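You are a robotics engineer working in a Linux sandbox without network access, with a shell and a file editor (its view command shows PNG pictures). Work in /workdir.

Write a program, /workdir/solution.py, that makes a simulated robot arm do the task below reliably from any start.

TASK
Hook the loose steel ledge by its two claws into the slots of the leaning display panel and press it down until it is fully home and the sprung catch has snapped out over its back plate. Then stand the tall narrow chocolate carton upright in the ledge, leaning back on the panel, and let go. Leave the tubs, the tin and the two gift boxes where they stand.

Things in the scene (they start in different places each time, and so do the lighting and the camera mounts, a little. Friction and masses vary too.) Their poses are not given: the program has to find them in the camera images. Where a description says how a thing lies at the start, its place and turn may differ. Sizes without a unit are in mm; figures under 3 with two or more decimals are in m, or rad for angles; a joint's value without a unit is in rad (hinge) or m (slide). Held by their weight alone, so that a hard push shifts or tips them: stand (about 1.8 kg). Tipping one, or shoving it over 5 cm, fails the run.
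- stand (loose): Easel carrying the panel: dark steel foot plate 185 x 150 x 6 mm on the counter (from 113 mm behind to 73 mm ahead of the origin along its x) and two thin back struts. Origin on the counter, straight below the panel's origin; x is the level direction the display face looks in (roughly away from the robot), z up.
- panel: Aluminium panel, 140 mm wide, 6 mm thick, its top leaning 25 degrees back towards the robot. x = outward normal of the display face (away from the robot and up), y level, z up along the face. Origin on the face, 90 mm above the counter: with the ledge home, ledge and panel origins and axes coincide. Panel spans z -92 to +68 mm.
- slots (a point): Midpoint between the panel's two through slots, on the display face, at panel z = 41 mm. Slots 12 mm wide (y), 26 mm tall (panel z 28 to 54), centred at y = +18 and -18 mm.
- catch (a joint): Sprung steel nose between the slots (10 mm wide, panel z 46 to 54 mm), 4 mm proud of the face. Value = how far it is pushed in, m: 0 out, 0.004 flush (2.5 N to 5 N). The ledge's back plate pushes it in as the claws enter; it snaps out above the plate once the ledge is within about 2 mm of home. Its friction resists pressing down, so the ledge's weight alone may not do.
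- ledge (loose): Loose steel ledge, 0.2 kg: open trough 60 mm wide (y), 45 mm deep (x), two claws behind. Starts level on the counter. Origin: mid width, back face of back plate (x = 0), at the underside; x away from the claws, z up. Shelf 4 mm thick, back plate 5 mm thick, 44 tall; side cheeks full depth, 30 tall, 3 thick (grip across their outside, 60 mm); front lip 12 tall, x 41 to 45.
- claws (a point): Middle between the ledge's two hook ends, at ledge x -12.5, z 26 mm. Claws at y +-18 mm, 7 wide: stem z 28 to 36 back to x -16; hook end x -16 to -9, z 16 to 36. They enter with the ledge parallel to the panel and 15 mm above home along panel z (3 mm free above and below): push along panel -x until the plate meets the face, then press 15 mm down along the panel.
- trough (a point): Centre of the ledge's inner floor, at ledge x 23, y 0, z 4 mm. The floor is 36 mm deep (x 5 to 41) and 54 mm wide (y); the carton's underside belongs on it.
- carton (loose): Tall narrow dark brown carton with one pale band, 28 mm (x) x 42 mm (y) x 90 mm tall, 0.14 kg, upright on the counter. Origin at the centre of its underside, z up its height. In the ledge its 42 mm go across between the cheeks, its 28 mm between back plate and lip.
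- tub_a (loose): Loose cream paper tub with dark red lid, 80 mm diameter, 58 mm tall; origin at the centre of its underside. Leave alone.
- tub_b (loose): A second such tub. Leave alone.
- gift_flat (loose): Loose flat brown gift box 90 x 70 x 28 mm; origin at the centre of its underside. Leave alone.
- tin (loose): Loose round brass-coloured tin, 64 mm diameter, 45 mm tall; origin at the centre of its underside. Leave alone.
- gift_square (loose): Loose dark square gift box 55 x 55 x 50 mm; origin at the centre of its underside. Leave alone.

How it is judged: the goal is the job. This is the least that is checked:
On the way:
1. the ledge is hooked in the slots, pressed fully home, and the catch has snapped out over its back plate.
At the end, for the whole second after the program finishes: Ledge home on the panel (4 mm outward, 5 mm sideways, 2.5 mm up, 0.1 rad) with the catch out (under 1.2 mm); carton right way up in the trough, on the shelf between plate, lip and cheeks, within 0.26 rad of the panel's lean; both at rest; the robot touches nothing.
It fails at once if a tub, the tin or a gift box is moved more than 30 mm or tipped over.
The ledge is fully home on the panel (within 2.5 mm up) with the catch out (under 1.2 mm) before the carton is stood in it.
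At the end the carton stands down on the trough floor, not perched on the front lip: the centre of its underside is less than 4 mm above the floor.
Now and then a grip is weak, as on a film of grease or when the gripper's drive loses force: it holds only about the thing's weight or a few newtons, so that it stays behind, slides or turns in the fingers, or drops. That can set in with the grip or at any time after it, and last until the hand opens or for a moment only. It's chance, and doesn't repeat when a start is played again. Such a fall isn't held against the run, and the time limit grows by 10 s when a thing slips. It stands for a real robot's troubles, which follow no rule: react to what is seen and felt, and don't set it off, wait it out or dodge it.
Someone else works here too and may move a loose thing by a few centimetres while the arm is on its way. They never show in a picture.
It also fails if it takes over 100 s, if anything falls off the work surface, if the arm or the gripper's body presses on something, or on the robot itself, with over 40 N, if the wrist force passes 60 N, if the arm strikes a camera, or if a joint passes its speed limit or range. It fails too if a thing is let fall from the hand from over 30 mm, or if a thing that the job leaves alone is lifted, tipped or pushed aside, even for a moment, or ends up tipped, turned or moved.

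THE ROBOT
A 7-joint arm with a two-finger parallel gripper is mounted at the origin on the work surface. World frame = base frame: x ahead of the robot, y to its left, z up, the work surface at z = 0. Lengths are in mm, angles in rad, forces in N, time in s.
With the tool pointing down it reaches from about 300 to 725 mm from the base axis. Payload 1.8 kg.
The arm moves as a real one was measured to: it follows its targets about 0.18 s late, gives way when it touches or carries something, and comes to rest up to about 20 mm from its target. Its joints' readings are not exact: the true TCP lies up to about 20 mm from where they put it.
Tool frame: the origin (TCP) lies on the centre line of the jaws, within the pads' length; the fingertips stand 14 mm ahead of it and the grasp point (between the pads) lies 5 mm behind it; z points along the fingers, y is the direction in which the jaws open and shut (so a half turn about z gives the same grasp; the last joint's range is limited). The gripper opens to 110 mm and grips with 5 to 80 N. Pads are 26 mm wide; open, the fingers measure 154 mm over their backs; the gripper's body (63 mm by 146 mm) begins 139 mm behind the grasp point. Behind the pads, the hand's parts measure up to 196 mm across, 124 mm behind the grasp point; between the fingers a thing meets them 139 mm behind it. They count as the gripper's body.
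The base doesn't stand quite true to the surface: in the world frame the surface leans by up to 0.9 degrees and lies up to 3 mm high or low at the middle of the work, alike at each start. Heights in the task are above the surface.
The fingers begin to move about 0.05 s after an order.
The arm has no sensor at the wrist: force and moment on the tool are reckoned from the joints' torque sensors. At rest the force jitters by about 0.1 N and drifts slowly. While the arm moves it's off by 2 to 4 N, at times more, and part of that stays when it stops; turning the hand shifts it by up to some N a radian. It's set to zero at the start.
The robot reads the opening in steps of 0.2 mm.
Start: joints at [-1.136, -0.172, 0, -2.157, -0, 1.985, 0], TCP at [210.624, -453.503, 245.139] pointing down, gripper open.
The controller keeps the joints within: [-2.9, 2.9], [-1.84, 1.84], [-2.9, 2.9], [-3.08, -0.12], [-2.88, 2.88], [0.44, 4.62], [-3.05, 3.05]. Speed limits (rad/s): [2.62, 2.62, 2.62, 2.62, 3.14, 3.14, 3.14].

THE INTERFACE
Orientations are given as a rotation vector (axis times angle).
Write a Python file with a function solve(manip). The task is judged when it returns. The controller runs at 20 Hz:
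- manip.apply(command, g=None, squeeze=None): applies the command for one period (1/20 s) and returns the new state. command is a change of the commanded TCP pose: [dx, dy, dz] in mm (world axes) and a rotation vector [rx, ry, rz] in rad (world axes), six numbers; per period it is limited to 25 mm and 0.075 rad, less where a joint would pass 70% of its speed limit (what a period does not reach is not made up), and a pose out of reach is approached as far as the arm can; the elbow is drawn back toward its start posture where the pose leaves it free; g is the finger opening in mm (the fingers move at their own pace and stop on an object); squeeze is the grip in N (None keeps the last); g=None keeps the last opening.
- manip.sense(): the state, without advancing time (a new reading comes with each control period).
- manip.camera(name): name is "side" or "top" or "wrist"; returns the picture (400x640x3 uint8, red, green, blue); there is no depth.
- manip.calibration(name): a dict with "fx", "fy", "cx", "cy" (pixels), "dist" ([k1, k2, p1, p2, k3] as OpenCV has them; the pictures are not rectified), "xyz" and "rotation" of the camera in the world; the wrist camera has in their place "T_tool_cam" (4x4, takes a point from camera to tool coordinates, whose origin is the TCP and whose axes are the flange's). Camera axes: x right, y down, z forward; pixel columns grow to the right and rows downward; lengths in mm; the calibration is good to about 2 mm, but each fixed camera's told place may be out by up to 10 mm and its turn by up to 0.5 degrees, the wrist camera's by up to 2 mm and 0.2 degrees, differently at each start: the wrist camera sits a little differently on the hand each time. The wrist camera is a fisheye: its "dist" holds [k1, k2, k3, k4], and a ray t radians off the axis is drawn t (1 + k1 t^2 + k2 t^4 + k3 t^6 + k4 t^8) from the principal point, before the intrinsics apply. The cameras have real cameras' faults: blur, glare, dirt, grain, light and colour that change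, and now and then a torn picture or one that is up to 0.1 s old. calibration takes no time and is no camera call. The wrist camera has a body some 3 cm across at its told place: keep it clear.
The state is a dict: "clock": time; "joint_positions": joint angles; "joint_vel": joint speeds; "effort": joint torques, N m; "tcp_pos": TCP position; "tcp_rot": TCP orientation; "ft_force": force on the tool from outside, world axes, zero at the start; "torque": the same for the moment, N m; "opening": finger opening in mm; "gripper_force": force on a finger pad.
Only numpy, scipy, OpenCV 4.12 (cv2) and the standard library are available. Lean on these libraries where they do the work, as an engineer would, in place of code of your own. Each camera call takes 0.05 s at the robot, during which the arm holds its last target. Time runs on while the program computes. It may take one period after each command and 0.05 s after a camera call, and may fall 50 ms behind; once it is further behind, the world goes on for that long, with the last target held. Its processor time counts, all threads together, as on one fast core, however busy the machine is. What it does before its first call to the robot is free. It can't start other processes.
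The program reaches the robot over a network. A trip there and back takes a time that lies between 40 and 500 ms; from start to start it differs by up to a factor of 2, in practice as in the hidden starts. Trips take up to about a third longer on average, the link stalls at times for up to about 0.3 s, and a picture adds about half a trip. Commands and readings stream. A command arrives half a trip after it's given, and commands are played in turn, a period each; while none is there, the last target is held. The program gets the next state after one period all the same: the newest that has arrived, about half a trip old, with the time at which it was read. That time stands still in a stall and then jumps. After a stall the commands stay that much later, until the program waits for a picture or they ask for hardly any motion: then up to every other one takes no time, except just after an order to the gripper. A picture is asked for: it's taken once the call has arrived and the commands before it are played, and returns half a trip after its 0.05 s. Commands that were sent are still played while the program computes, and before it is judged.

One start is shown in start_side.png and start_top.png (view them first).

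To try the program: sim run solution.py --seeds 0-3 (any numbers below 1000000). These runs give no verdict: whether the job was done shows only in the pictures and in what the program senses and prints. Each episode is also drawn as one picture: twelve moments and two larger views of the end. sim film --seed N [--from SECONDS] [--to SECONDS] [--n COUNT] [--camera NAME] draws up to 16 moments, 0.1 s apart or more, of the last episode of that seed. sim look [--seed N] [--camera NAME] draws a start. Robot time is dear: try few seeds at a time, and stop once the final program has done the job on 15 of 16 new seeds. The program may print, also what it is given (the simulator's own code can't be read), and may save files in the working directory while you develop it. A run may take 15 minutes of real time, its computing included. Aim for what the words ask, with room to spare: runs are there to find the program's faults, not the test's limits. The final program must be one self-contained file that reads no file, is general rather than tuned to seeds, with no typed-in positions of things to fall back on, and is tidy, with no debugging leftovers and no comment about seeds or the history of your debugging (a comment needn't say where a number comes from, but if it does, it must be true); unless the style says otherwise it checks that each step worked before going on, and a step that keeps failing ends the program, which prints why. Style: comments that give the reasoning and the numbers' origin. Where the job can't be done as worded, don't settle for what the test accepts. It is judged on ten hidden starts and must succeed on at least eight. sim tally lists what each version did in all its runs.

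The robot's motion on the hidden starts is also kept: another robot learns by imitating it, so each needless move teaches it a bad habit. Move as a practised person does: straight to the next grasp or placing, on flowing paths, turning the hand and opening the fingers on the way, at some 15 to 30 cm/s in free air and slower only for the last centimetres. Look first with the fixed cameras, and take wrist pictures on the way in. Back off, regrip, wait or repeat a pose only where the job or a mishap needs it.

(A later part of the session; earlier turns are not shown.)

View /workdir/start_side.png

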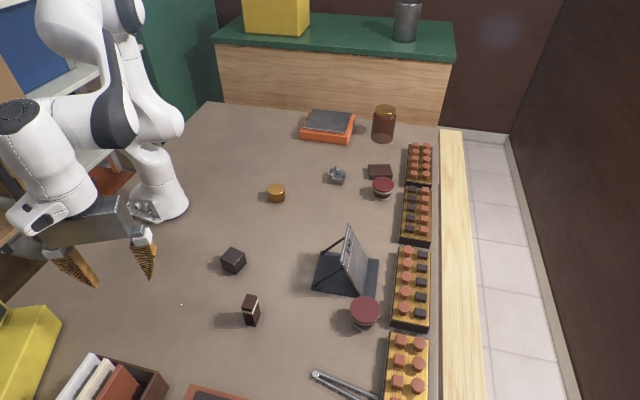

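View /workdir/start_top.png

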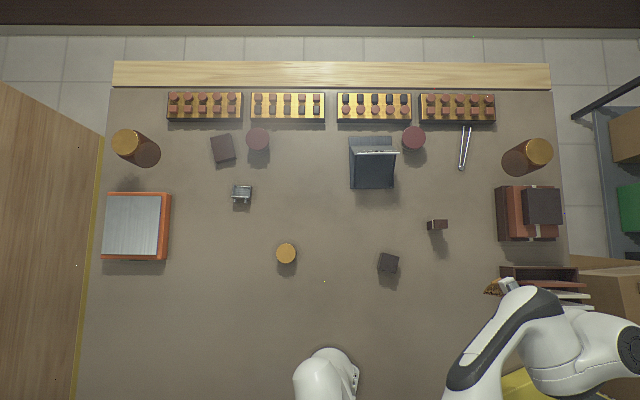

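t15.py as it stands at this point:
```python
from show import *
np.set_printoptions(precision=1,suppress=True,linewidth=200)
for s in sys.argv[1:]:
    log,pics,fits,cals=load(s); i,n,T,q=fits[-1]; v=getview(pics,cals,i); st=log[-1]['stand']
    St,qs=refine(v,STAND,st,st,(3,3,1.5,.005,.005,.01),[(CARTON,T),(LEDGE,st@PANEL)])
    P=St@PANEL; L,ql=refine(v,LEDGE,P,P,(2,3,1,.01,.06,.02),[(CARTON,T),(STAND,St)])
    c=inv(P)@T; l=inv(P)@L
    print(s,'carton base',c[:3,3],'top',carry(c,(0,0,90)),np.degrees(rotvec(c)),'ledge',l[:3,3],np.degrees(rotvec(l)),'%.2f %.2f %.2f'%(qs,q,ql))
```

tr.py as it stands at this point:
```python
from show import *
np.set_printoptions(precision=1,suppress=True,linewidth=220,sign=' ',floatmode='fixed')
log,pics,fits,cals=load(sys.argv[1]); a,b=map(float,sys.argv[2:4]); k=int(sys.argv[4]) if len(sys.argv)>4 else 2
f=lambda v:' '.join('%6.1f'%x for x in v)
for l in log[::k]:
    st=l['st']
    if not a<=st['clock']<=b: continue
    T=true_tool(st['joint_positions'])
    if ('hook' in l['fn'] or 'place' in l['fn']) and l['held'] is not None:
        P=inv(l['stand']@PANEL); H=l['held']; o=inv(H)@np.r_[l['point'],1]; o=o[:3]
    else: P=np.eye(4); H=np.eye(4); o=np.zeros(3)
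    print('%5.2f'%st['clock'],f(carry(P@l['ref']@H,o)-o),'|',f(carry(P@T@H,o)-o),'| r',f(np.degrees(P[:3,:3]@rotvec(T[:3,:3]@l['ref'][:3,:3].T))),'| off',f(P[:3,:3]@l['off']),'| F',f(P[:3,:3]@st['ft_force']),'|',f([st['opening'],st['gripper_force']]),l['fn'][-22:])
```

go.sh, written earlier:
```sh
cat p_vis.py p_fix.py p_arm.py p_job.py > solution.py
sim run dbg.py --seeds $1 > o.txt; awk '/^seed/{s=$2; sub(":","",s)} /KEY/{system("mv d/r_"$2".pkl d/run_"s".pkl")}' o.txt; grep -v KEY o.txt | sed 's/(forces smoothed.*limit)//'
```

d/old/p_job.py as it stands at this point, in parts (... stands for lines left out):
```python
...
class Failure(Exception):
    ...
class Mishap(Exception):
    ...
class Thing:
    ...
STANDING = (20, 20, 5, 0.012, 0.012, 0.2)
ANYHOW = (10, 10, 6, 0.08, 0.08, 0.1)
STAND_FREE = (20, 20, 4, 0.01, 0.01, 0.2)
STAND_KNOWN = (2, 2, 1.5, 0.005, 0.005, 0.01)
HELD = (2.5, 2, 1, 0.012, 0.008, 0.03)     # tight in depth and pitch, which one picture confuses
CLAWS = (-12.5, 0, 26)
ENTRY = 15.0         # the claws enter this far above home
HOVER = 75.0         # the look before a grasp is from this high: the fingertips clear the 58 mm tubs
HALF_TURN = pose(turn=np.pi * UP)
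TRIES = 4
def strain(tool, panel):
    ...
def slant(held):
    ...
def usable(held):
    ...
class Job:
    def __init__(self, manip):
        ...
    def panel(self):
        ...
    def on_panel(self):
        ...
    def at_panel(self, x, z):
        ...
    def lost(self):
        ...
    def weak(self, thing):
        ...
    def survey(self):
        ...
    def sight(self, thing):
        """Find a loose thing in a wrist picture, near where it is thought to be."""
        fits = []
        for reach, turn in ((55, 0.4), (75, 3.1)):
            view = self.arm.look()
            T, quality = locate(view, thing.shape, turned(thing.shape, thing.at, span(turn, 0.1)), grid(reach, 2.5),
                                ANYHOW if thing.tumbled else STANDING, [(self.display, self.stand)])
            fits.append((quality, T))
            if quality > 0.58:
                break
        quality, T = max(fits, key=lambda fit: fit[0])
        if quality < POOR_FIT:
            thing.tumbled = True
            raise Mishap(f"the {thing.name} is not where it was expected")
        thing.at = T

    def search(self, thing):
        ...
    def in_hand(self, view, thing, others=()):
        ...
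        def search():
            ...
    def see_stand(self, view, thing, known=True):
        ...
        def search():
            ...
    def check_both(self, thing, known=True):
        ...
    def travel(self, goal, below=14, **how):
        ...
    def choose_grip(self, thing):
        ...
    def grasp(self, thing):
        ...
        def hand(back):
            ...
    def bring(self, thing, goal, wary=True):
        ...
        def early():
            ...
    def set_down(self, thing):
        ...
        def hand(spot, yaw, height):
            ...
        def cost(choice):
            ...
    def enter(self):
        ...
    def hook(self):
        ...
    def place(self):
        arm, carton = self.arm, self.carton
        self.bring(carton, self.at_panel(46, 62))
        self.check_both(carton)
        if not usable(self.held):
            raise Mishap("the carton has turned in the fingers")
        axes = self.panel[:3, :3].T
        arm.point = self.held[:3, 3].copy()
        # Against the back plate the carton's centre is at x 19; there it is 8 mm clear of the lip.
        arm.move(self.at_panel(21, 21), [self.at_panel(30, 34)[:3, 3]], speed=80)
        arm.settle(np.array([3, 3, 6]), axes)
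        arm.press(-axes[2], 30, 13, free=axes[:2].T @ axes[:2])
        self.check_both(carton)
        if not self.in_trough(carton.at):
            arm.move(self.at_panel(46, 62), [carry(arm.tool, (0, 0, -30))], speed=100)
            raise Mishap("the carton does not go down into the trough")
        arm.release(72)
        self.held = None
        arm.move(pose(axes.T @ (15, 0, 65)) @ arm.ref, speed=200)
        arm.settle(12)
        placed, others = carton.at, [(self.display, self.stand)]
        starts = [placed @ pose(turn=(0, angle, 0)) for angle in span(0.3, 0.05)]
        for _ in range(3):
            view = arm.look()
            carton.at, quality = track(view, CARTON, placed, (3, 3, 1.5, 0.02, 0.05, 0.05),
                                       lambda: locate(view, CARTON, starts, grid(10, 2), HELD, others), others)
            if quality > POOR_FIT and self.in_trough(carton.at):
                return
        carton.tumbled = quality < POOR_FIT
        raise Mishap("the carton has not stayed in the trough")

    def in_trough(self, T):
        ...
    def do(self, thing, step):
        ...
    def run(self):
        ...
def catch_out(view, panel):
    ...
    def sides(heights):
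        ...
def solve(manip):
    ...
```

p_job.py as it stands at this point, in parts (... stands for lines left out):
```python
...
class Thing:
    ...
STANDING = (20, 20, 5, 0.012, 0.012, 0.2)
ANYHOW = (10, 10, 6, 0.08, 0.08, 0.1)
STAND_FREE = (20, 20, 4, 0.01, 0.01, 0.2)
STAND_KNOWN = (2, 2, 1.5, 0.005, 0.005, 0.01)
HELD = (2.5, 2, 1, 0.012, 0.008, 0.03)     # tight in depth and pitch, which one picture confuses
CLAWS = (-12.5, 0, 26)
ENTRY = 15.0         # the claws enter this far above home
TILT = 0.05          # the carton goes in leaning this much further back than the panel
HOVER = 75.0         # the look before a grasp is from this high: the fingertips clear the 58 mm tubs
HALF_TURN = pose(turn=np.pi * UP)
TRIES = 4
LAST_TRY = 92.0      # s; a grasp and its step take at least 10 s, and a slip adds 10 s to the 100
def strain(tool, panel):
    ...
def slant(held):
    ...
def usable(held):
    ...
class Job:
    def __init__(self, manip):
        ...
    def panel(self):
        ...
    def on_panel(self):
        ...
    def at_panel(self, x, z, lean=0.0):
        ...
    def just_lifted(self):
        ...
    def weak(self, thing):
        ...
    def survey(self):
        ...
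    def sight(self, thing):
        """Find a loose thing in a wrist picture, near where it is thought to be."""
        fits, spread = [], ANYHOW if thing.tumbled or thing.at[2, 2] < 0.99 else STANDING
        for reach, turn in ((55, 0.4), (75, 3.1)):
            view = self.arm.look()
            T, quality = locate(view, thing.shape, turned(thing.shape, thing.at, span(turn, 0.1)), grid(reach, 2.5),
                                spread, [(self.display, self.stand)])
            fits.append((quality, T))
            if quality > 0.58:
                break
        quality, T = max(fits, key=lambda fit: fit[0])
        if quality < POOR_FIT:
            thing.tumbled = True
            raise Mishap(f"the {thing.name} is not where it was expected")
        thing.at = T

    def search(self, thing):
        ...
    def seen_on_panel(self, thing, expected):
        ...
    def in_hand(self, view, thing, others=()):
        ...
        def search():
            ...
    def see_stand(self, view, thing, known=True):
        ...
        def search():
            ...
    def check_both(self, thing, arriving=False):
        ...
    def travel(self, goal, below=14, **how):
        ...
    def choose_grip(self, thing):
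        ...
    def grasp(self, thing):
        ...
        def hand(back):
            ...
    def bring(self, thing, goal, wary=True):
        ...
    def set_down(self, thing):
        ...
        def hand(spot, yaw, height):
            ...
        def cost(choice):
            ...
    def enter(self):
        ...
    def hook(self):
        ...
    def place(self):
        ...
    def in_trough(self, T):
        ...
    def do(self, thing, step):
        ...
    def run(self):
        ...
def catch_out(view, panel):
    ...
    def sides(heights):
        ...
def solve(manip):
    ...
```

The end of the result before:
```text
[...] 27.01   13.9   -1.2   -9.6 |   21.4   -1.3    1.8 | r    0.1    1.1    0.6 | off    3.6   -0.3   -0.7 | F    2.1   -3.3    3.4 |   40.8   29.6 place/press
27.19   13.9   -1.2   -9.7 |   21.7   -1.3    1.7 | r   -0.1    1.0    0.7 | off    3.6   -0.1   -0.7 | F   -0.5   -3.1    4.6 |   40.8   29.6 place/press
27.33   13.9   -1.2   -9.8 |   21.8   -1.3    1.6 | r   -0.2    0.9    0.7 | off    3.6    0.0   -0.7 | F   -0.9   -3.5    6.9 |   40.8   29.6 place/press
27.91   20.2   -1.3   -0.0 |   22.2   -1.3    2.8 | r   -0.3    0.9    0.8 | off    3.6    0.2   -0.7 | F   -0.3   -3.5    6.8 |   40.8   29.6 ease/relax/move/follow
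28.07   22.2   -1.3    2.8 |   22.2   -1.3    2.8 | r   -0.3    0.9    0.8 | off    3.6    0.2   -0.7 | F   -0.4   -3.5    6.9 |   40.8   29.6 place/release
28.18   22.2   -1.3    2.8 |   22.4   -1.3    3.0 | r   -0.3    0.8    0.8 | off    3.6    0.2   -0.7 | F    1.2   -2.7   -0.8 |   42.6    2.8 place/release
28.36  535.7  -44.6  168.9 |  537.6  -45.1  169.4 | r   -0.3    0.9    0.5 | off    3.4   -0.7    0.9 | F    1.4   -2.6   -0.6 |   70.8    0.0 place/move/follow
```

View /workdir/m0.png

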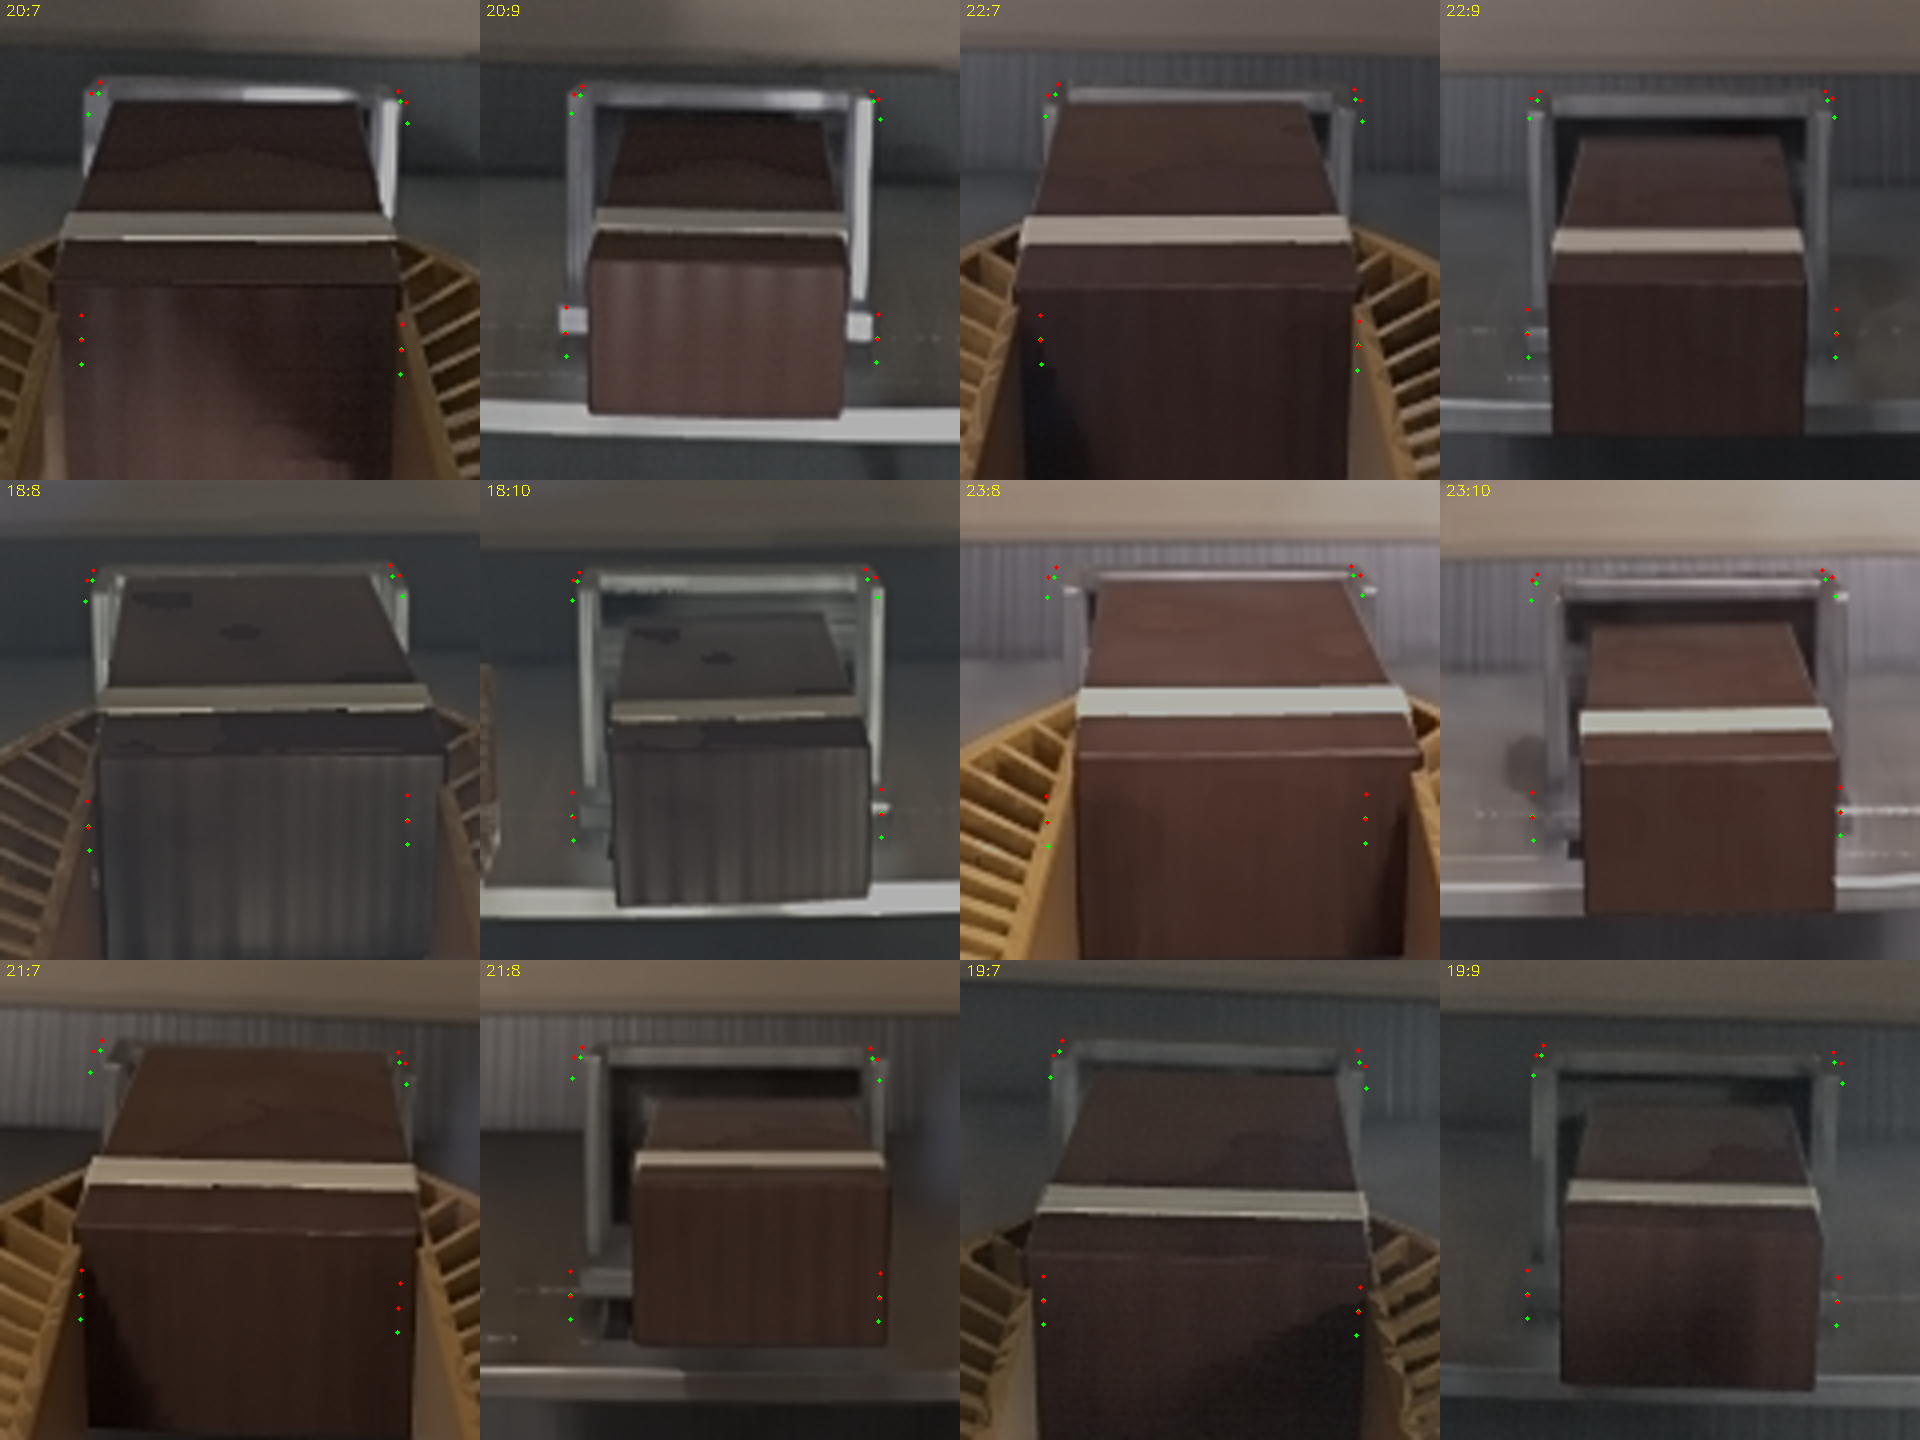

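```bash
cd /workdir && cat > ed4.py <<'E'
s=open('p_job.py').read()
def rep(a,b):
    global s
    assert s.count(a)==1,(s.count(a),a); s=s.replace(a,b)
a=s.index('        if not self.in_trough(carton.at):\n            self.bring'); b=s.index('        self.check_both(carton)\n        if not self.in_trough')
s=s[:a]+'''        controls = []
        if not self.in_trough(carton.at):
            self.bring(carton, self.at_panel(47, 62, TILT))
            self.check_both(carton, arriving=True)
            if not usable(self.held):
                raise Mishap("the carton has turned in the fingers")
            controls = [self.at_panel(31, 30, TILT)[:3, 3]]
        # The hooks' 3 mm of play let the ledge tip out by 0.1 rad. The carton's back meets the top of the
        # plate at x 20: aiming 10 mm beyond pushes the ledge flat before the shelf takes any load.
        axes = self.panel[:3, :3].T
        sideways = np.outer(axes[1], axes[1])
        arm.point = self.held[:3, 3].copy()
        arm.move(self.at_panel(10, 21 if controls else 14, TILT), controls, speed=80, free=sideways)
        arm.press(axes.T @ (-0.14, 0, -0.99), 32, 14, 45, free=sideways)
'''+s[b:]
rep('''            T, quality = locate(view, thing.shape, turned(thing.shape, thing.at, span(turn, 0.1)), grid(reach, 2.5),
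                                spread, [(self.display, self.stand)])
            fits.append((quality, T))
            if quality > 0.58:
                break
        quality, T = max(fits, key=lambda fit: fit[0])
        if quality < POOR_FIT:
            thing.tumbled = True
            raise Mishap(f"the {thing.name} is not where it was expected")
        thing.at = T
''','''            starts = turned(thing.shape, thing.at, span(turn, 0.1))
            fits += [refine(view, thing.shape, thing.at, thing.at, spread, others),
                     locate(view, thing.shape, starts, grid(reach, 2.5), spread, others)]
            T, quality = max(fits, key=lambda fit: fit[1])
            if quality > 0.58:
                break
        if quality < POOR_FIT:
            thing.tumbled = True
            raise Mishap(f"the {thing.name} is not where it was expected")
        thing.at = T
''')
rep('''        fits, spread = [], ANYHOW if thing.tumbled or thing.at[2, 2] < 0.99 else STANDING
''','''        spread = ANYHOW if thing.tumbled or thing.at[2, 2] < 0.99 else STANDING
        fits, others = [], [(self.display, self.stand)]
''')
open('p_job.py','w').write(s)
E
python ed4.py; sh go.sh 20-22;  python t15.py 20 21 22; python tr.py 20 23.5 28.5 3
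```

```text
seed 20: ran (107.6 s, 1.28 s of it while the program computed)
  peaks : {'wrist_N': 7.81, 'joint_speed': 0.33}; upsets: ['ledge was moved 26 mm at 3.7 s']
  printed:
          find_ledge [519.9 192.1] 3.19
          find_stand [ 652.7 -108. ] 1.49
          find_carton [ 423. -335.] 2.94
      5.4 2 LEDGE [509.5 215.3   7.3] [  0.   -0.2 139. ] q=0.68 132ms 
     10.7 3 LEDGE [ 687.6 -105.4  166.9] [22.5  0.2  0.7] q=0.71 17ms held [-18.6   1.4  22.4] 0.8
     10.8 3 STAND [ 655.8 -104.5    8. ] [0.5 0.2 0.7] q=0.82 90ms rel [59.1 -0.8 48. ] [0.1 2.4 0. ]
    INJECT weak 10.9
     13.0 4 LEDGE [ 672.7 -103.8  123.2] [23.2  0.4  0.3] q=0.72 25ms held [-18.6   1.5  22.6] 0.8
     13.0 4 STAND [ 656.3 -104.4    7.8] [0.6 0.2 0.7] q=0.82 23ms rel [26.6  0.8 15.4] [-0.   1.7 -0.4]
     15.6 5 LEDGE [ 658.4 -102.2   93.6] [23.8  0.7 -0. ] q=0.55 132ms held [-18.6   0.8  24. ] 1.4
     15.6 5 STAND [ 656.2 -104.3    7.8] [0.5 0.2 0.9] q=0.70 18ms rel [ 0.9  2.4 -5. ] [ 0.1  0.9 -1.1]
          catch_out True
     18.7 6 CARTON [ 423.9 -333.1    3.9] [ 0.4 -0.1 25.2] q=0.86 72ms 
     23.3 7 CARTON [ 667.3 -103.6  168.3] [25.3 -0.3  2. ] q=0.78 16ms held [ 2.6  2.5 68.6] -0.6
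     23.3 7 STAND [ 655.6 -104.8    7.8] [0.6 0.4 0.6] q=0.78 26ms rel [41.8  2.  58.2] [ 0.  -0.7  1.5]
     26.0 8 CARTON [ 666.5 -103.3  129. ] [27.7  0.5  0.3] q=0.73 18ms held [ 3.1  2.4 68.4] -0.9
     26.0 8 STAND [ 656.2 -104.2    7.3] [0.2 0.5 0.5] q=0.66 32ms rel [23.1  1.9 24.2] [-0.1 -3.7 -0.2]
    27.2 s, carton: the carton does not go down into the trough
     30.0 9 CARTON [ 417.6 -326.4   56.6] [ -1.3  -0.3 -21. ] q=0.82 12ms held [ 2.6  2.5 68.8] -0.7
     35.6 10 CARTON [ 422.2 -332.6    3.1] [  0.5  -0.  -21.7] q=0.85 79ms 
     41.0 11 CARTON [ 666.9 -105.   166.6] [24.8  0.8  0.6] q=0.75 17ms held [ 4.9  0.9 69.4] -0.3
     41.0 11 STAND [ 655.4 -104.6    7.2] [0.5 0.6 0.5] q=0.78 28ms rel [41.   1.  57.3] [ 0.3 -0.1  0. ]
     44.7 12 CARTON [ 668.5 -103.   116.7] [28.1  0.6  0.2] q=0.71 15ms held [ 6.1  0.7 69. ] -1.1
     44.7 12 STAND [ 655.9 -103.9    7.3] [0.4 0.6 0.4] q=0.78 26ms rel [20.3  2.  11.8] [-0.1 -4.  -0.2]
    46.1 s, carton: the carton does not go down into the trough
     48.7 13 CARTON [ 416.3 -328.4   57.7] [ -1.8   0.3 -32.2] q=0.82 14ms held [ 5.3  0.7 69.2] -0.5
     53.4 14 CARTON [ 421.6 -332.5    3.1] [  0.4   0.  -32.2] q=0.83 89ms 
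     58.4 15 CARTON [ 665.8 -104.8  165.7] [25.2  1.  -0.2] q=0.81 16ms held [ 4.5  1.  70.2] -0.6
     58.4 15 STAND [ 655.9 -104.8    7.4] [0.6 0.5 0.6] q=0.76 26ms rel [39.3  1.4 57. ] [ 0.1 -0.5 -0.8]
     61.9 16 CARTON [ 669.  -103.   115.8] [28.3  0.7  0.6] q=0.69 12ms held [ 5.6  0.7 69.9] -1.3
     61.9 16 STAND [ 655.9 -103.9    7.4] [0.5 0.6 0.4] q=0.77 27ms rel [20.4  1.9 10.7] [ 0.2 -4.1  0.1]
    63.2 s, carton: the carton does not go down into the trough
     66.1 17 CARTON [ 417.8 -329.9   58.9] [ -1.6   0.3 -32. ] q=0.78 19ms held [ 4.5  0.8 70.2] -0.6
     70.7 18 CARTON [ 421.7 -332.8    3. ] [  0.4   0.  -32.2] q=0.83 75ms 
     76.1 19 CARTON [ 666.2 -104.2  167.6] [25.3  1.   0.1] q=0.75 22ms held [ 3.9  0.9 69.4] -0.6
     76.1 19 STAND [ 655.6 -104.5    7.4] [0.6 0.6 0.5] q=0.79 34ms rel [40.9  1.8 58.2] [ 0.2 -0.6 -0.5]
     80.3 20 CARTON [ 669.7 -102.6  114.5] [28.   0.8  0.3] q=0.64 120ms held [ 4.3  0.5 69.5] -0.9
     80.3 20 STAND [ 655.9 -103.9    7.5] [0.5 0.6 0.5] q=0.75 26ms rel [20.5  2.3  9.1] [ 0.1 -3.7 -0.3]
    81.7 s, carton: the carton does not go down into the trough
     84.5 21 CARTON [ 416.9 -329.1   57.9] [ -1.3   0.3 -32.2] q=0.79 11ms held [ 3.8  0.6 69.8] -0.5
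     89.2 22 CARTON [ 421.7 -333.     3.8] [  0.4   0.  -31.7] q=0.84 79ms 
     94.6 23 CARTON [ 665.4 -106.1  164.1] [24.2  0.8 -0.6] q=0.75 15ms held [ 2.3  1.3 70.4] 0.7
     94.6 23 STAND [ 655.6 -104.4    7.3] [0.5 0.6 0.4] q=0.77 27ms rel [38.3 -0.2 55.7] [-0.2  0.6 -1. ]
     98.2 24 CARTON [ 670.3 -102.6  115.4] [28.5  0.9  0.6] q=0.64 102ms held [ 3.6  0.8 70.1] -0.2
     98.2 24 STAND [ 655.9 -103.7    7.2] [0.4 0.6 0.4] q=0.77 29ms rel [21.5  2.2  9.9] [ 0.4 -4.3  0.1]
    99.5 s, carton: the carton does not go down into the trough
    102.3 25 CARTON [ 415.9 -328.8   56.9] [ -1.9   0.1 -32.5] q=0.77 11ms held [ 2.2  1.  70.6] 0.7
    Stopped: no time is left for the carton
seed 21: ran (34.22 s, 1.83 s of it while the program computed)
  peaks : {'wrist_N': 10.54, 'joint_speed': 0.55}
  printed:
          find_ledge [496.7 240.5] 3.46
          find_stand [636.2  92.5] 1.30
          find_carton [ 653. -232.] 2.64
      5.2 2 LEDGE [492.8 231.    6.5] [  -0.8    0.  -145.3] q=0.75 122ms 
     10.1 3 LEDGE [672.   80.5 167.9] [ 23.1  -0.1 -16.4] q=0.73 20ms held [-21.7   0.4  18. ] 1.1
     10.2 3 STAND [629.4  85.9   7. ] [  0.1  -0.  -14. ] q=0.78 93ms rel [68.9  5.1 46.1] [-1.1  1.3 -2.1]
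     12.2 4 LEDGE [648.4  81.6 120.8] [ 23.1  -0.9 -13.8] q=0.75 20ms held [-21.8   0.5  18.4] 1.1
     12.2 4 STAND [630.8  84.4   7.5] [  0.3   0.  -14. ] q=0.75 18ms rel [26.4  1.7 13.3] [-0.7  1.6  0.6]
     14.7 5 LEDGE [631.1  81.2  97.7] [ 24.2  -0.6 -13.5] q=0.67 17ms held [-21.8   0.4  18.2] 1.2
     14.7 5 STAND [631.8  84.4   8.8] [  0.6   0.4 -14.5] q=0.81 17ms rel [ 0.5 -2.6 -1.4] [-0.4  0.6  1.3]
          catch_out True
     17.9 6 CARTON [ 650.8 -244.4    7.2] [ 0.2 -0.4 48. ] q=0.80 73ms 
     22.3 7 CARTON [642.7  77.2 171.4] [ 25.5  -0.8 -13.5] q=0.73 22ms held [ 0.8  3.4 69.7] -0.0
     22.3 7 STAND [631.8  84.3   8.9] [  0.8   0.3 -14.6] q=0.71 30ms rel [43.8 -3.1 59.4] [-0.6 -0.7  1.5]
    INJECT 22.4 [617.9  83.2 238.4]
    22.9 s, carton: it has slipped out of the fingers
     24.4 8 CARTON [644.8  73.2 110.4] [ 18.8   0.4 -14.5] q=0.76 17ms 
     25.2 9 CARTON [665.4  69.9 110.5] [ 13.    0.6 -14.6] q=0.47 60ms 
     25.6 10 CARTON [665.9  70.2 111.2] [ 12.9   1.  -14.7] q=0.46 320ms 
    25.4 s, carton: the carton is not where it was expected
     26.3 11 CARTON [644.4  73.2 110.6] [ 18.7   0.4 -14.6] q=0.72 23ms 
     27.0 12 CARTON [633.7  78.4 116.1] [ 10.2   0.3 -15.2] q=0.44 64ms 
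     27.4 13 CARTON [665.9  70.3 114. ] [ 13.    0.7 -14.8] q=0.48 339ms 
    27.2 s, carton: the carton is not where it was expected
     28.1 14 CARTON [644.4  73.5 110.3] [ 18.6   0.4 -14.5] q=0.73 18ms 
     28.8 15 CARTON [667.6  68.3 103.6] [ 13.4   1.4 -14.9] q=0.49 74ms 
     29.2 16 CARTON [631.3  78.6 115.2] [  8.9   0.3 -15. ] q=0.43 291ms 
    29.0 s, carton: the carton is not where it was expected
     29.9 17 CARTON [644.3  73.4 110.3] [ 18.5   0.4 -14.7] q=0.72 16ms 
     30.6 18 CARTON [667.3  68.3 103.9] [ 13.3   1.4 -14.9] q=0.49 80ms 
     31.0 19 CARTON [667.1  64.3 102.7] [ 12.6  -0.9 -15.5] q=0.48 288ms 
    30.8 s, carton: the carton is not where it was expected
     31.7 20 CARTON [644.4  73.3 110.3] [ 18.6   0.4 -14.7] q=0.70 20ms 
     32.5 21 CARTON [666.5  64.4 102.9] [ 13.4  -1.1 -15.6] q=0.49 65ms 
     32.9 22 CARTON [667.4  66.5 103.1] [ 12.5   0.6 -15.2] q=0.48 303ms 
    32.7 s, carton: the carton is not where it was expected
    Stopped: the step with the carton keeps going wrong
seed 22: stopped at 100.01 s: out of time (100.01 s, 1.12 s of it while the program computed)
  peaks : {'wrist_N': 10.39, 'joint_speed': 0.45}
  printed:
          find_ledge [560.1 239.6] 3.83
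          find_stand [660.6  20.9] 1.65
          find_carton [ 469. -306.] 2.85
      5.5 2 LEDGE [569.5 244.    7.9] [ -0.6  -0.  171. ] q=0.72 101ms 
     11.1 3 LEDGE [695.   20.3 171.4] [22.5 -0.2  5.1] q=0.70 17ms held [-20.6   1.6  20.7] 1.0
     11.1 3 STAND [668.4  20.5   8.3] [0.4 0.3 4.8] q=0.80 99ms rel [56.  -1.6 54.4] [-0.4  2.4  0.4]
     13.1 4 LEDGE [687.1  21.  123.9] [23.3  0.1  4.4] q=0.72 19ms held [-20.6   1.6  20.9] 0.9
     13.1 4 STAND [669.3  20.6   8. ] [0.6 0.2 5. ] q=0.76 22ms rel [28.1 -0.7 15.3] [-0.4  1.5 -0.6]
     15.8 5 LEDGE [668.3  20.5  96.4] [24.3 -0.3  4.9] q=0.62 134ms held [-20.7   1.6  20.8] 1.1
     15.8 5 STAND [668.8  20.6   7.9] [0.6 0.3 4.9] q=0.75 16ms rel [-0.3  0.3 -1.5] [-0.5  0.5  0.2]
          catch_out True
     19.2 6 CARTON [ 477.4 -308.9    4.4] [ 0.1 -0.1 51. ] q=0.79 73ms 
     24.2 7 CARTON [678.5  22.3 170. ] [25.8  1.3  6.7] q=0.73 16ms held [ 0.8  1.6 69.2] -0.5
     24.3 7 STAND [668.2  20.5   7.9] [1.  0.1 5.1] q=0.63 124ms rel [42.3  1.2 59.6] [ 1.8 -0.8  1. ]
     28.0 8 CARTON [682.5  21.3 114.1] [28.3  0.2  5.9] q=0.70 16ms held [ 1.3  1.4 69.1] -0.7
     28.0 8 STAND [668.8  20.5   7.4] [0.7 0.1 5.1] q=0.70 26ms rel [20.6 -0.1  8.7] [ 0.4 -3.9  0.7]
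    29.4 s, carton: the carton does not go down into the trough
     31.9 9 CARTON [545.6 250.1  55.5] [-0.1  0.5 23.4] q=0.79 12ms held [ 0.8  1.6 69. ] -0.4
     36.3 10 CARTON [544.5 245.1   8.2] [ 0.6  0.  22.9] q=0.79 89ms 
     41.3 11 CARTON [679.   18.1 167.3] [25.8 -0.1  4.6] q=0.70 16ms held [ 5.9  0.4 69.8] -0.9
     41.3 11 STAND [668.7  19.3   7.7] [1.  0.3 4.9] q=0.69 28ms rel [41.1 -1.3 57.5] [-0.5 -0.8 -0.1]
     44.8 12 CARTON [681.5  19.4 116.8] [28.3 -0.1  4.9] q=0.68 13ms held [ 6.4  0.5 69.4] -1.2
     44.8 12 STAND [669.2  20.5   7.1] [0.8 0.2 5. ] q=0.73 24ms rel [20.7 -1.7 11.8] [-0.4 -3.8  0.1]
    46.2 s, carton: the carton does not go down into the trough
     48.9 13 CARTON [545.7 251.5  56.2] [ 0.1  1.3 22.8] q=0.77 18ms held [ 6.1  0.5 69.3] -1.0
     53.7 14 CARTON [544.2 246.    7.9] [ 0.6 -0.  22.7] q=0.80 85ms 
     58.6 15 CARTON [677.7  17.6 166.3] [26.  -0.2  4.8] q=0.71 16ms held [ 6.2  0.5 69.5] -1.1
     58.6 15 STAND [669.2  20.    7.3] [0.9 0.4 4.9] q=0.67 25ms rel [39.  -2.1 57.8] [-0.5 -1.1  0.2]
     61.7 16 CARTON [681.1  20.2 116.9] [28.3  0.2  4.7] q=0.73 16ms held [ 6.6  0.4 69.1] -1.3
     61.7 16 STAND [669.   20.6   7.1] [0.7 0.3 5.1] q=0.71 31ms rel [20.5 -0.9 12.1] [-0.2 -3.8 -0.3]
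    63.1 s, carton: the carton does not go down into the trough
     65.7 17 CARTON [545.4 251.   55.7] [ 0.1  1.3 22.4] q=0.80 11ms held [ 6.2  0.5 69. ] -1.0
     70.0 18 CARTON [543.9 246.1   7.7] [ 0.6  0.  22.5] q=0.79 84ms 
     75.2 19 CARTON [677.7  18.5 166.2] [26.  -0.3  4.9] q=0.70 14ms held [ 6.5  0.9 68.7] -1.0
     75.2 19 STAND [668.8  19.7   7.3] [0.7 0.3 5. ] q=0.72 23ms rel [38.8 -1.  57.7] [-0.6 -1.2  0.2]
     78.2 20 CARTON [680.7  19.9 117.6] [28.1  0.3  4.5] q=0.71 22ms held [ 7.1  0.7 68.1] -1.4
     78.2 20 STAND [669.   20.6   7.1] [0.7 0.3 5.1] q=0.73 35ms rel [20.3 -1.1 12.9] [-0.2 -3.7 -0.5]
    79.5 s, carton: the carton does not go down into the trough
     82.2 21 CARTON [545.8 251.3  56. ] [ 0.3  0.8 32.1] q=0.80 13ms held [ 6.8  0.8 68.2] -1.1
     86.5 22 CARTON [543.9 245.8   8.1] [ 0.6 -0.1 32.3] q=0.80 83ms 
     91.4 23 CARTON [677.4  17.4 165. ] [25.9 -0.3  5. ] q=0.70 18ms held [ 6.1  1.  70.1] -1.1
     91.4 23 STAND [669.2  19.6   7. ] [0.7 0.3 4.9] q=0.72 25ms rel [37.7 -2.1 57.3] [-0.5 -1.1  0.4]
     94.7 24 CARTON [681.6  20.  116.2] [28.2  0.1  4.6] q=0.71 17ms held [ 6.7  1.  69.8] -1.4
     94.7 24 STAND [668.9  20.6   7.2] [0.7 0.3 5.1] q=0.71 33ms rel [20.5 -1.2 11.3] [-0.4 -3.8 -0.3]
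    96.0 s, carton: the carton does not go down into the trough
     98.8 25 CARTON [548.1 250.4  57.9] [ 0.3  0.5 32.1] q=0.80 14ms held [ 6.2  1.1 69.6] -1.1
seed 20 drawn, picture: /workdir/pics/film_65_20.png
seed 21 drawn, picture: /workdir/pics/film_65_21.png
seed 22 drawn, picture: /workdir/pics/film_65_22.png
3 run
20 carton base [-233.2 -220.9   70.9] top [-192.4 -221.8  151.1] [ -7.2  26.4 -32.5] ledge [0. 0. 0.] [ 0. -0.  0.] 0.70 0.77 0.00
21 carton base [ 37.5  -6.8 -14.1] top [57.9 -6.8 73.5] [-0.1 13.  -0.6] ledge [-4.  -2.6  0.7] [0.  0.9 0.4] 0.72 0.48 0.36
22 carton base [21.   0.6  2.7] top [17.4  0.4 92.7] [ 0.2 -2.3  0.1] ledge [-0.5  0.7  0.7] [0.  3.5 0.3] 0.77 0.77 0.67
23.54   47.6    1.9   59.8 |   42.4    0.1   58.7 | r    0.3    1.7    1.1 | off    1.1   -0.1   -0.5 | F   -4.8   -2.6   -0.7 |   40.4   29.9 place/move/follow
23.58   44.2    2.0   54.2 |   42.4    0.3   58.7 | r    0.3    1.8    1.2 | off    1.1    0.2   -0.5 | F   -5.0   -3.2   -1.0 |   40.4   29.9 place/move/follow
23.84   38.3    2.0   45.4 |   43.1    2.3   58.7 | r    0.3    1.8    1.3 | off    1.1    0.2   -0.5 | F   -5.1   -3.4   -2.0 |   40.4   29.9 place/move/follow
23.98   31.1    2.1   36.7 |   43.3    2.9   58.7 | r    0.2    1.8    1.3 | off    1.1    0.0   -0.5 | F   -5.6   -3.2   -1.8 |   40.4   29.9 place/move/follow
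24.13   22.9    2.2   28.9 |   43.3    2.5   58.0 | r    0.1    1.8    1.3 | off    1.1   -0.2   -0.4 | F   -5.0   -4.6    0.1 |   40.4   29.9 place/move/follow
24.29   14.9    2.3   23.5 |   39.2    2.0   51.9 | r   -0.1    1.7    1.1 | off    1.1   -0.2   -0.4 | F   -5.1   -2.5    0.7 |   40.4   29.9 place/move/follow
24.43   10.7    2.4   21.3 |   32.1    1.9   42.6 | r   -0.1    1.7    0.4 | off    1.1   -0.2   -0.4 | F   -5.8   -2.1    0.0 |   40.4   29.9 place/move/follow
24.58   10.0    2.4   21.0 |   23.6    1.7   32.7 | r    0.0    1.8   -0.2 | off    1.1   -0.1   -0.4 | F   -3.6   -2.3   -0.4 |   40.4   29.9 place/move/follow
24.75    9.4    2.4   16.8 |   23.3    0.9   28.0 | r   -0.1    0.8   -0.3 | off    1.1    0.3   -0.4 | F   -1.9   -3.7    2.0 |   40.4   29.9 place/press
24.89    9.1    2.4   15.0 |   23.4    0.8   26.7 | r   -0.1    0.3   -0.3 | off    1.1    0.8   -0.4 | F   -2.4   -2.7    2.6 |   40.4   29.9 place/press
25.04    9.1    2.4   14.3 |   23.5    0.8   26.3 | r   -0.1    0.2   -0.3 | off    1.1    1.3   -0.4 | F   -3.1   -2.9    1.7 |   40.4   29.9 place/press
25.18    9.0    2.4   14.0 |   23.4    0.9   26.0 | r   -0.1    0.1   -0.3 | off    1.1    1.7   -0.4 | F   -1.3   -1.5    2.0 |   40.4   29.9 place/press
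25.34    8.9    2.4   13.3 |   23.5    1.2   25.1 | r   -0.2   -0.1   -0.3 | off    1.1    2.2   -0.4 | F   -0.6   -2.8    1.6 |   40.4   29.9 place/press
25.49    8.8    2.4   12.5 |   23.5    1.4   24.3 | r   -0.3   -0.1   -0.3 | off    1.1    2.7   -0.4 | F   -1.5   -3.4    2.0 |   40.4   29.9 place/press
25.62    8.7    2.4   12.0 |   23.6    1.6   23.9 | r   -0.3   -0.1   -0.2 | off    1.1    3.0   -0.4 | F   -1.2   -3.7    1.4 |   40.4   29.9 place/press
26.18    8.5    2.2   14.1 |   23.2    2.3   23.3 | r   -0.3   -0.2   -0.2 | off    0.1    3.2   -0.8 | F   -1.4   -5.2    3.4 |   40.4   29.9 place/move/follow
26.37   10.2    2.2   19.8 |   23.1    2.3   23.2 | r   -0.3   -0.6   -0.2 | off   -1.3    3.1   -1.3 | F   -0.3   -4.6    3.7 |   40.4   29.9 place/move/follow
26.51   14.5    2.1   31.1 |   21.2    2.6   22.2 | r   -0.2   -1.1   -0.2 | off   -2.4    3.0   -1.4 | F   -2.5   -2.7    0.1 |   40.4   29.9 place/move/follow
26.66   21.5    2.1   43.2 |   19.2    2.7   21.4 | r   -0.1   -1.7   -0.3 | off   -3.1    2.8   -1.2 | F   -1.4   -2.5    1.0 |   40.4   29.9 place/move/follow
26.80   30.9    2.1   53.3 |   19.0    2.8   22.7 | r   -0.2   -2.2    0.3 | off   -3.6    2.7   -0.8 | F   -1.3   -3.8   -2.5 |   40.4   29.9 place/move/follow
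26.96   40.8    2.3   59.6 |   19.0    4.1   31.5 | r    0.1   -1.6    0.7 | off   -3.8    2.4   -0.4 | F   -5.9   -2.9   -0.9 |   40.4   29.9 place/move/follow
27.10   46.1    2.3   61.7 |   23.5    5.5   43.9 | r    0.3   -0.9    0.8 | off   -3.9    2.1   -0.2 | F   -6.3   -3.6   -0.9 |   40.4   29.9 place/move/follow
27.24   47.0    2.4   62.0 |   33.3    6.2   54.7 | r    0.3   -0.6    0.8 | off   -3.9    1.5    0.0 | F   -5.3   -2.3   -1.5 |   40.4   29.9 place/move/follow
27.41  640.6 -103.2  236.0 |  634.9  -99.4  231.2 | r   -0.1   -0.6    1.0 | off   -3.3    0.7   -1.8 | F   -4.1   -1.5   -2.5 |   40.4   29.9 wn/bring/travel/follow
27.56  636.0 -107.9  245.1 |  635.3 -100.8  233.0 | r   -0.0   -1.3    1.6 | off   -2.5   -0.0   -2.2 | F   -3.3   -2.0   -3.9 |   40.4   29.9 wn/bring/travel/follow
27.70  621.3 -123.3  260.6 |  634.3 -102.9  232.5 | r    0.0   -2.7    3.1 | off   -1.7   -0.4   -1.7 | F   -3.0   -0.3   -3.2 |   40.4   29.9 wn/bring/travel/follow
27.87  597.5 -148.1  271.7 |  631.5 -107.7  236.5 | r    0.1   -3.8    4.6 | off   -1.2   -0.4   -1.2 | F   -2.2   -1.1   -4.1 |   40.4   29.9 wn/bring/travel/follow
28.01  571.5 -175.2  275.0 |  624.6 -119.0  247.3 | r    0.2   -4.5    5.7 | off   -0.9   -0.4   -0.9 | F   -3.5   -0.2   -2.6 |   40.4   29.9 wn/bring/travel/follow
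28.14  545.5 -202.4  271.9 |  608.9 -139.4  260.0 | r    0.1   -5.1    6.4 | off   -0.8   -0.3   -0.7 | F   -1.7    0.8   -2.8 |   40.4   29.9 wn/bring/travel/follow
28.31  520.1 -228.9  263.1 |  579.7 -172.7  270.1 | r   -0.2   -5.1    6.1 | off   -0.7   -0.2   -0.5 | F   -2.4   -1.1    0.7 |   40.4   29.9 wn/bring/travel/follow
28.46  495.9 -254.1  248.8 |  552.4 -202.3  270.9 | r   -0.4   -5.1    5.8 | off   -0.7   -0.1   -0.4 | F   -2.3    0.9   -1.4 |   40.4   29.9 wn/bring/travel/follow
```

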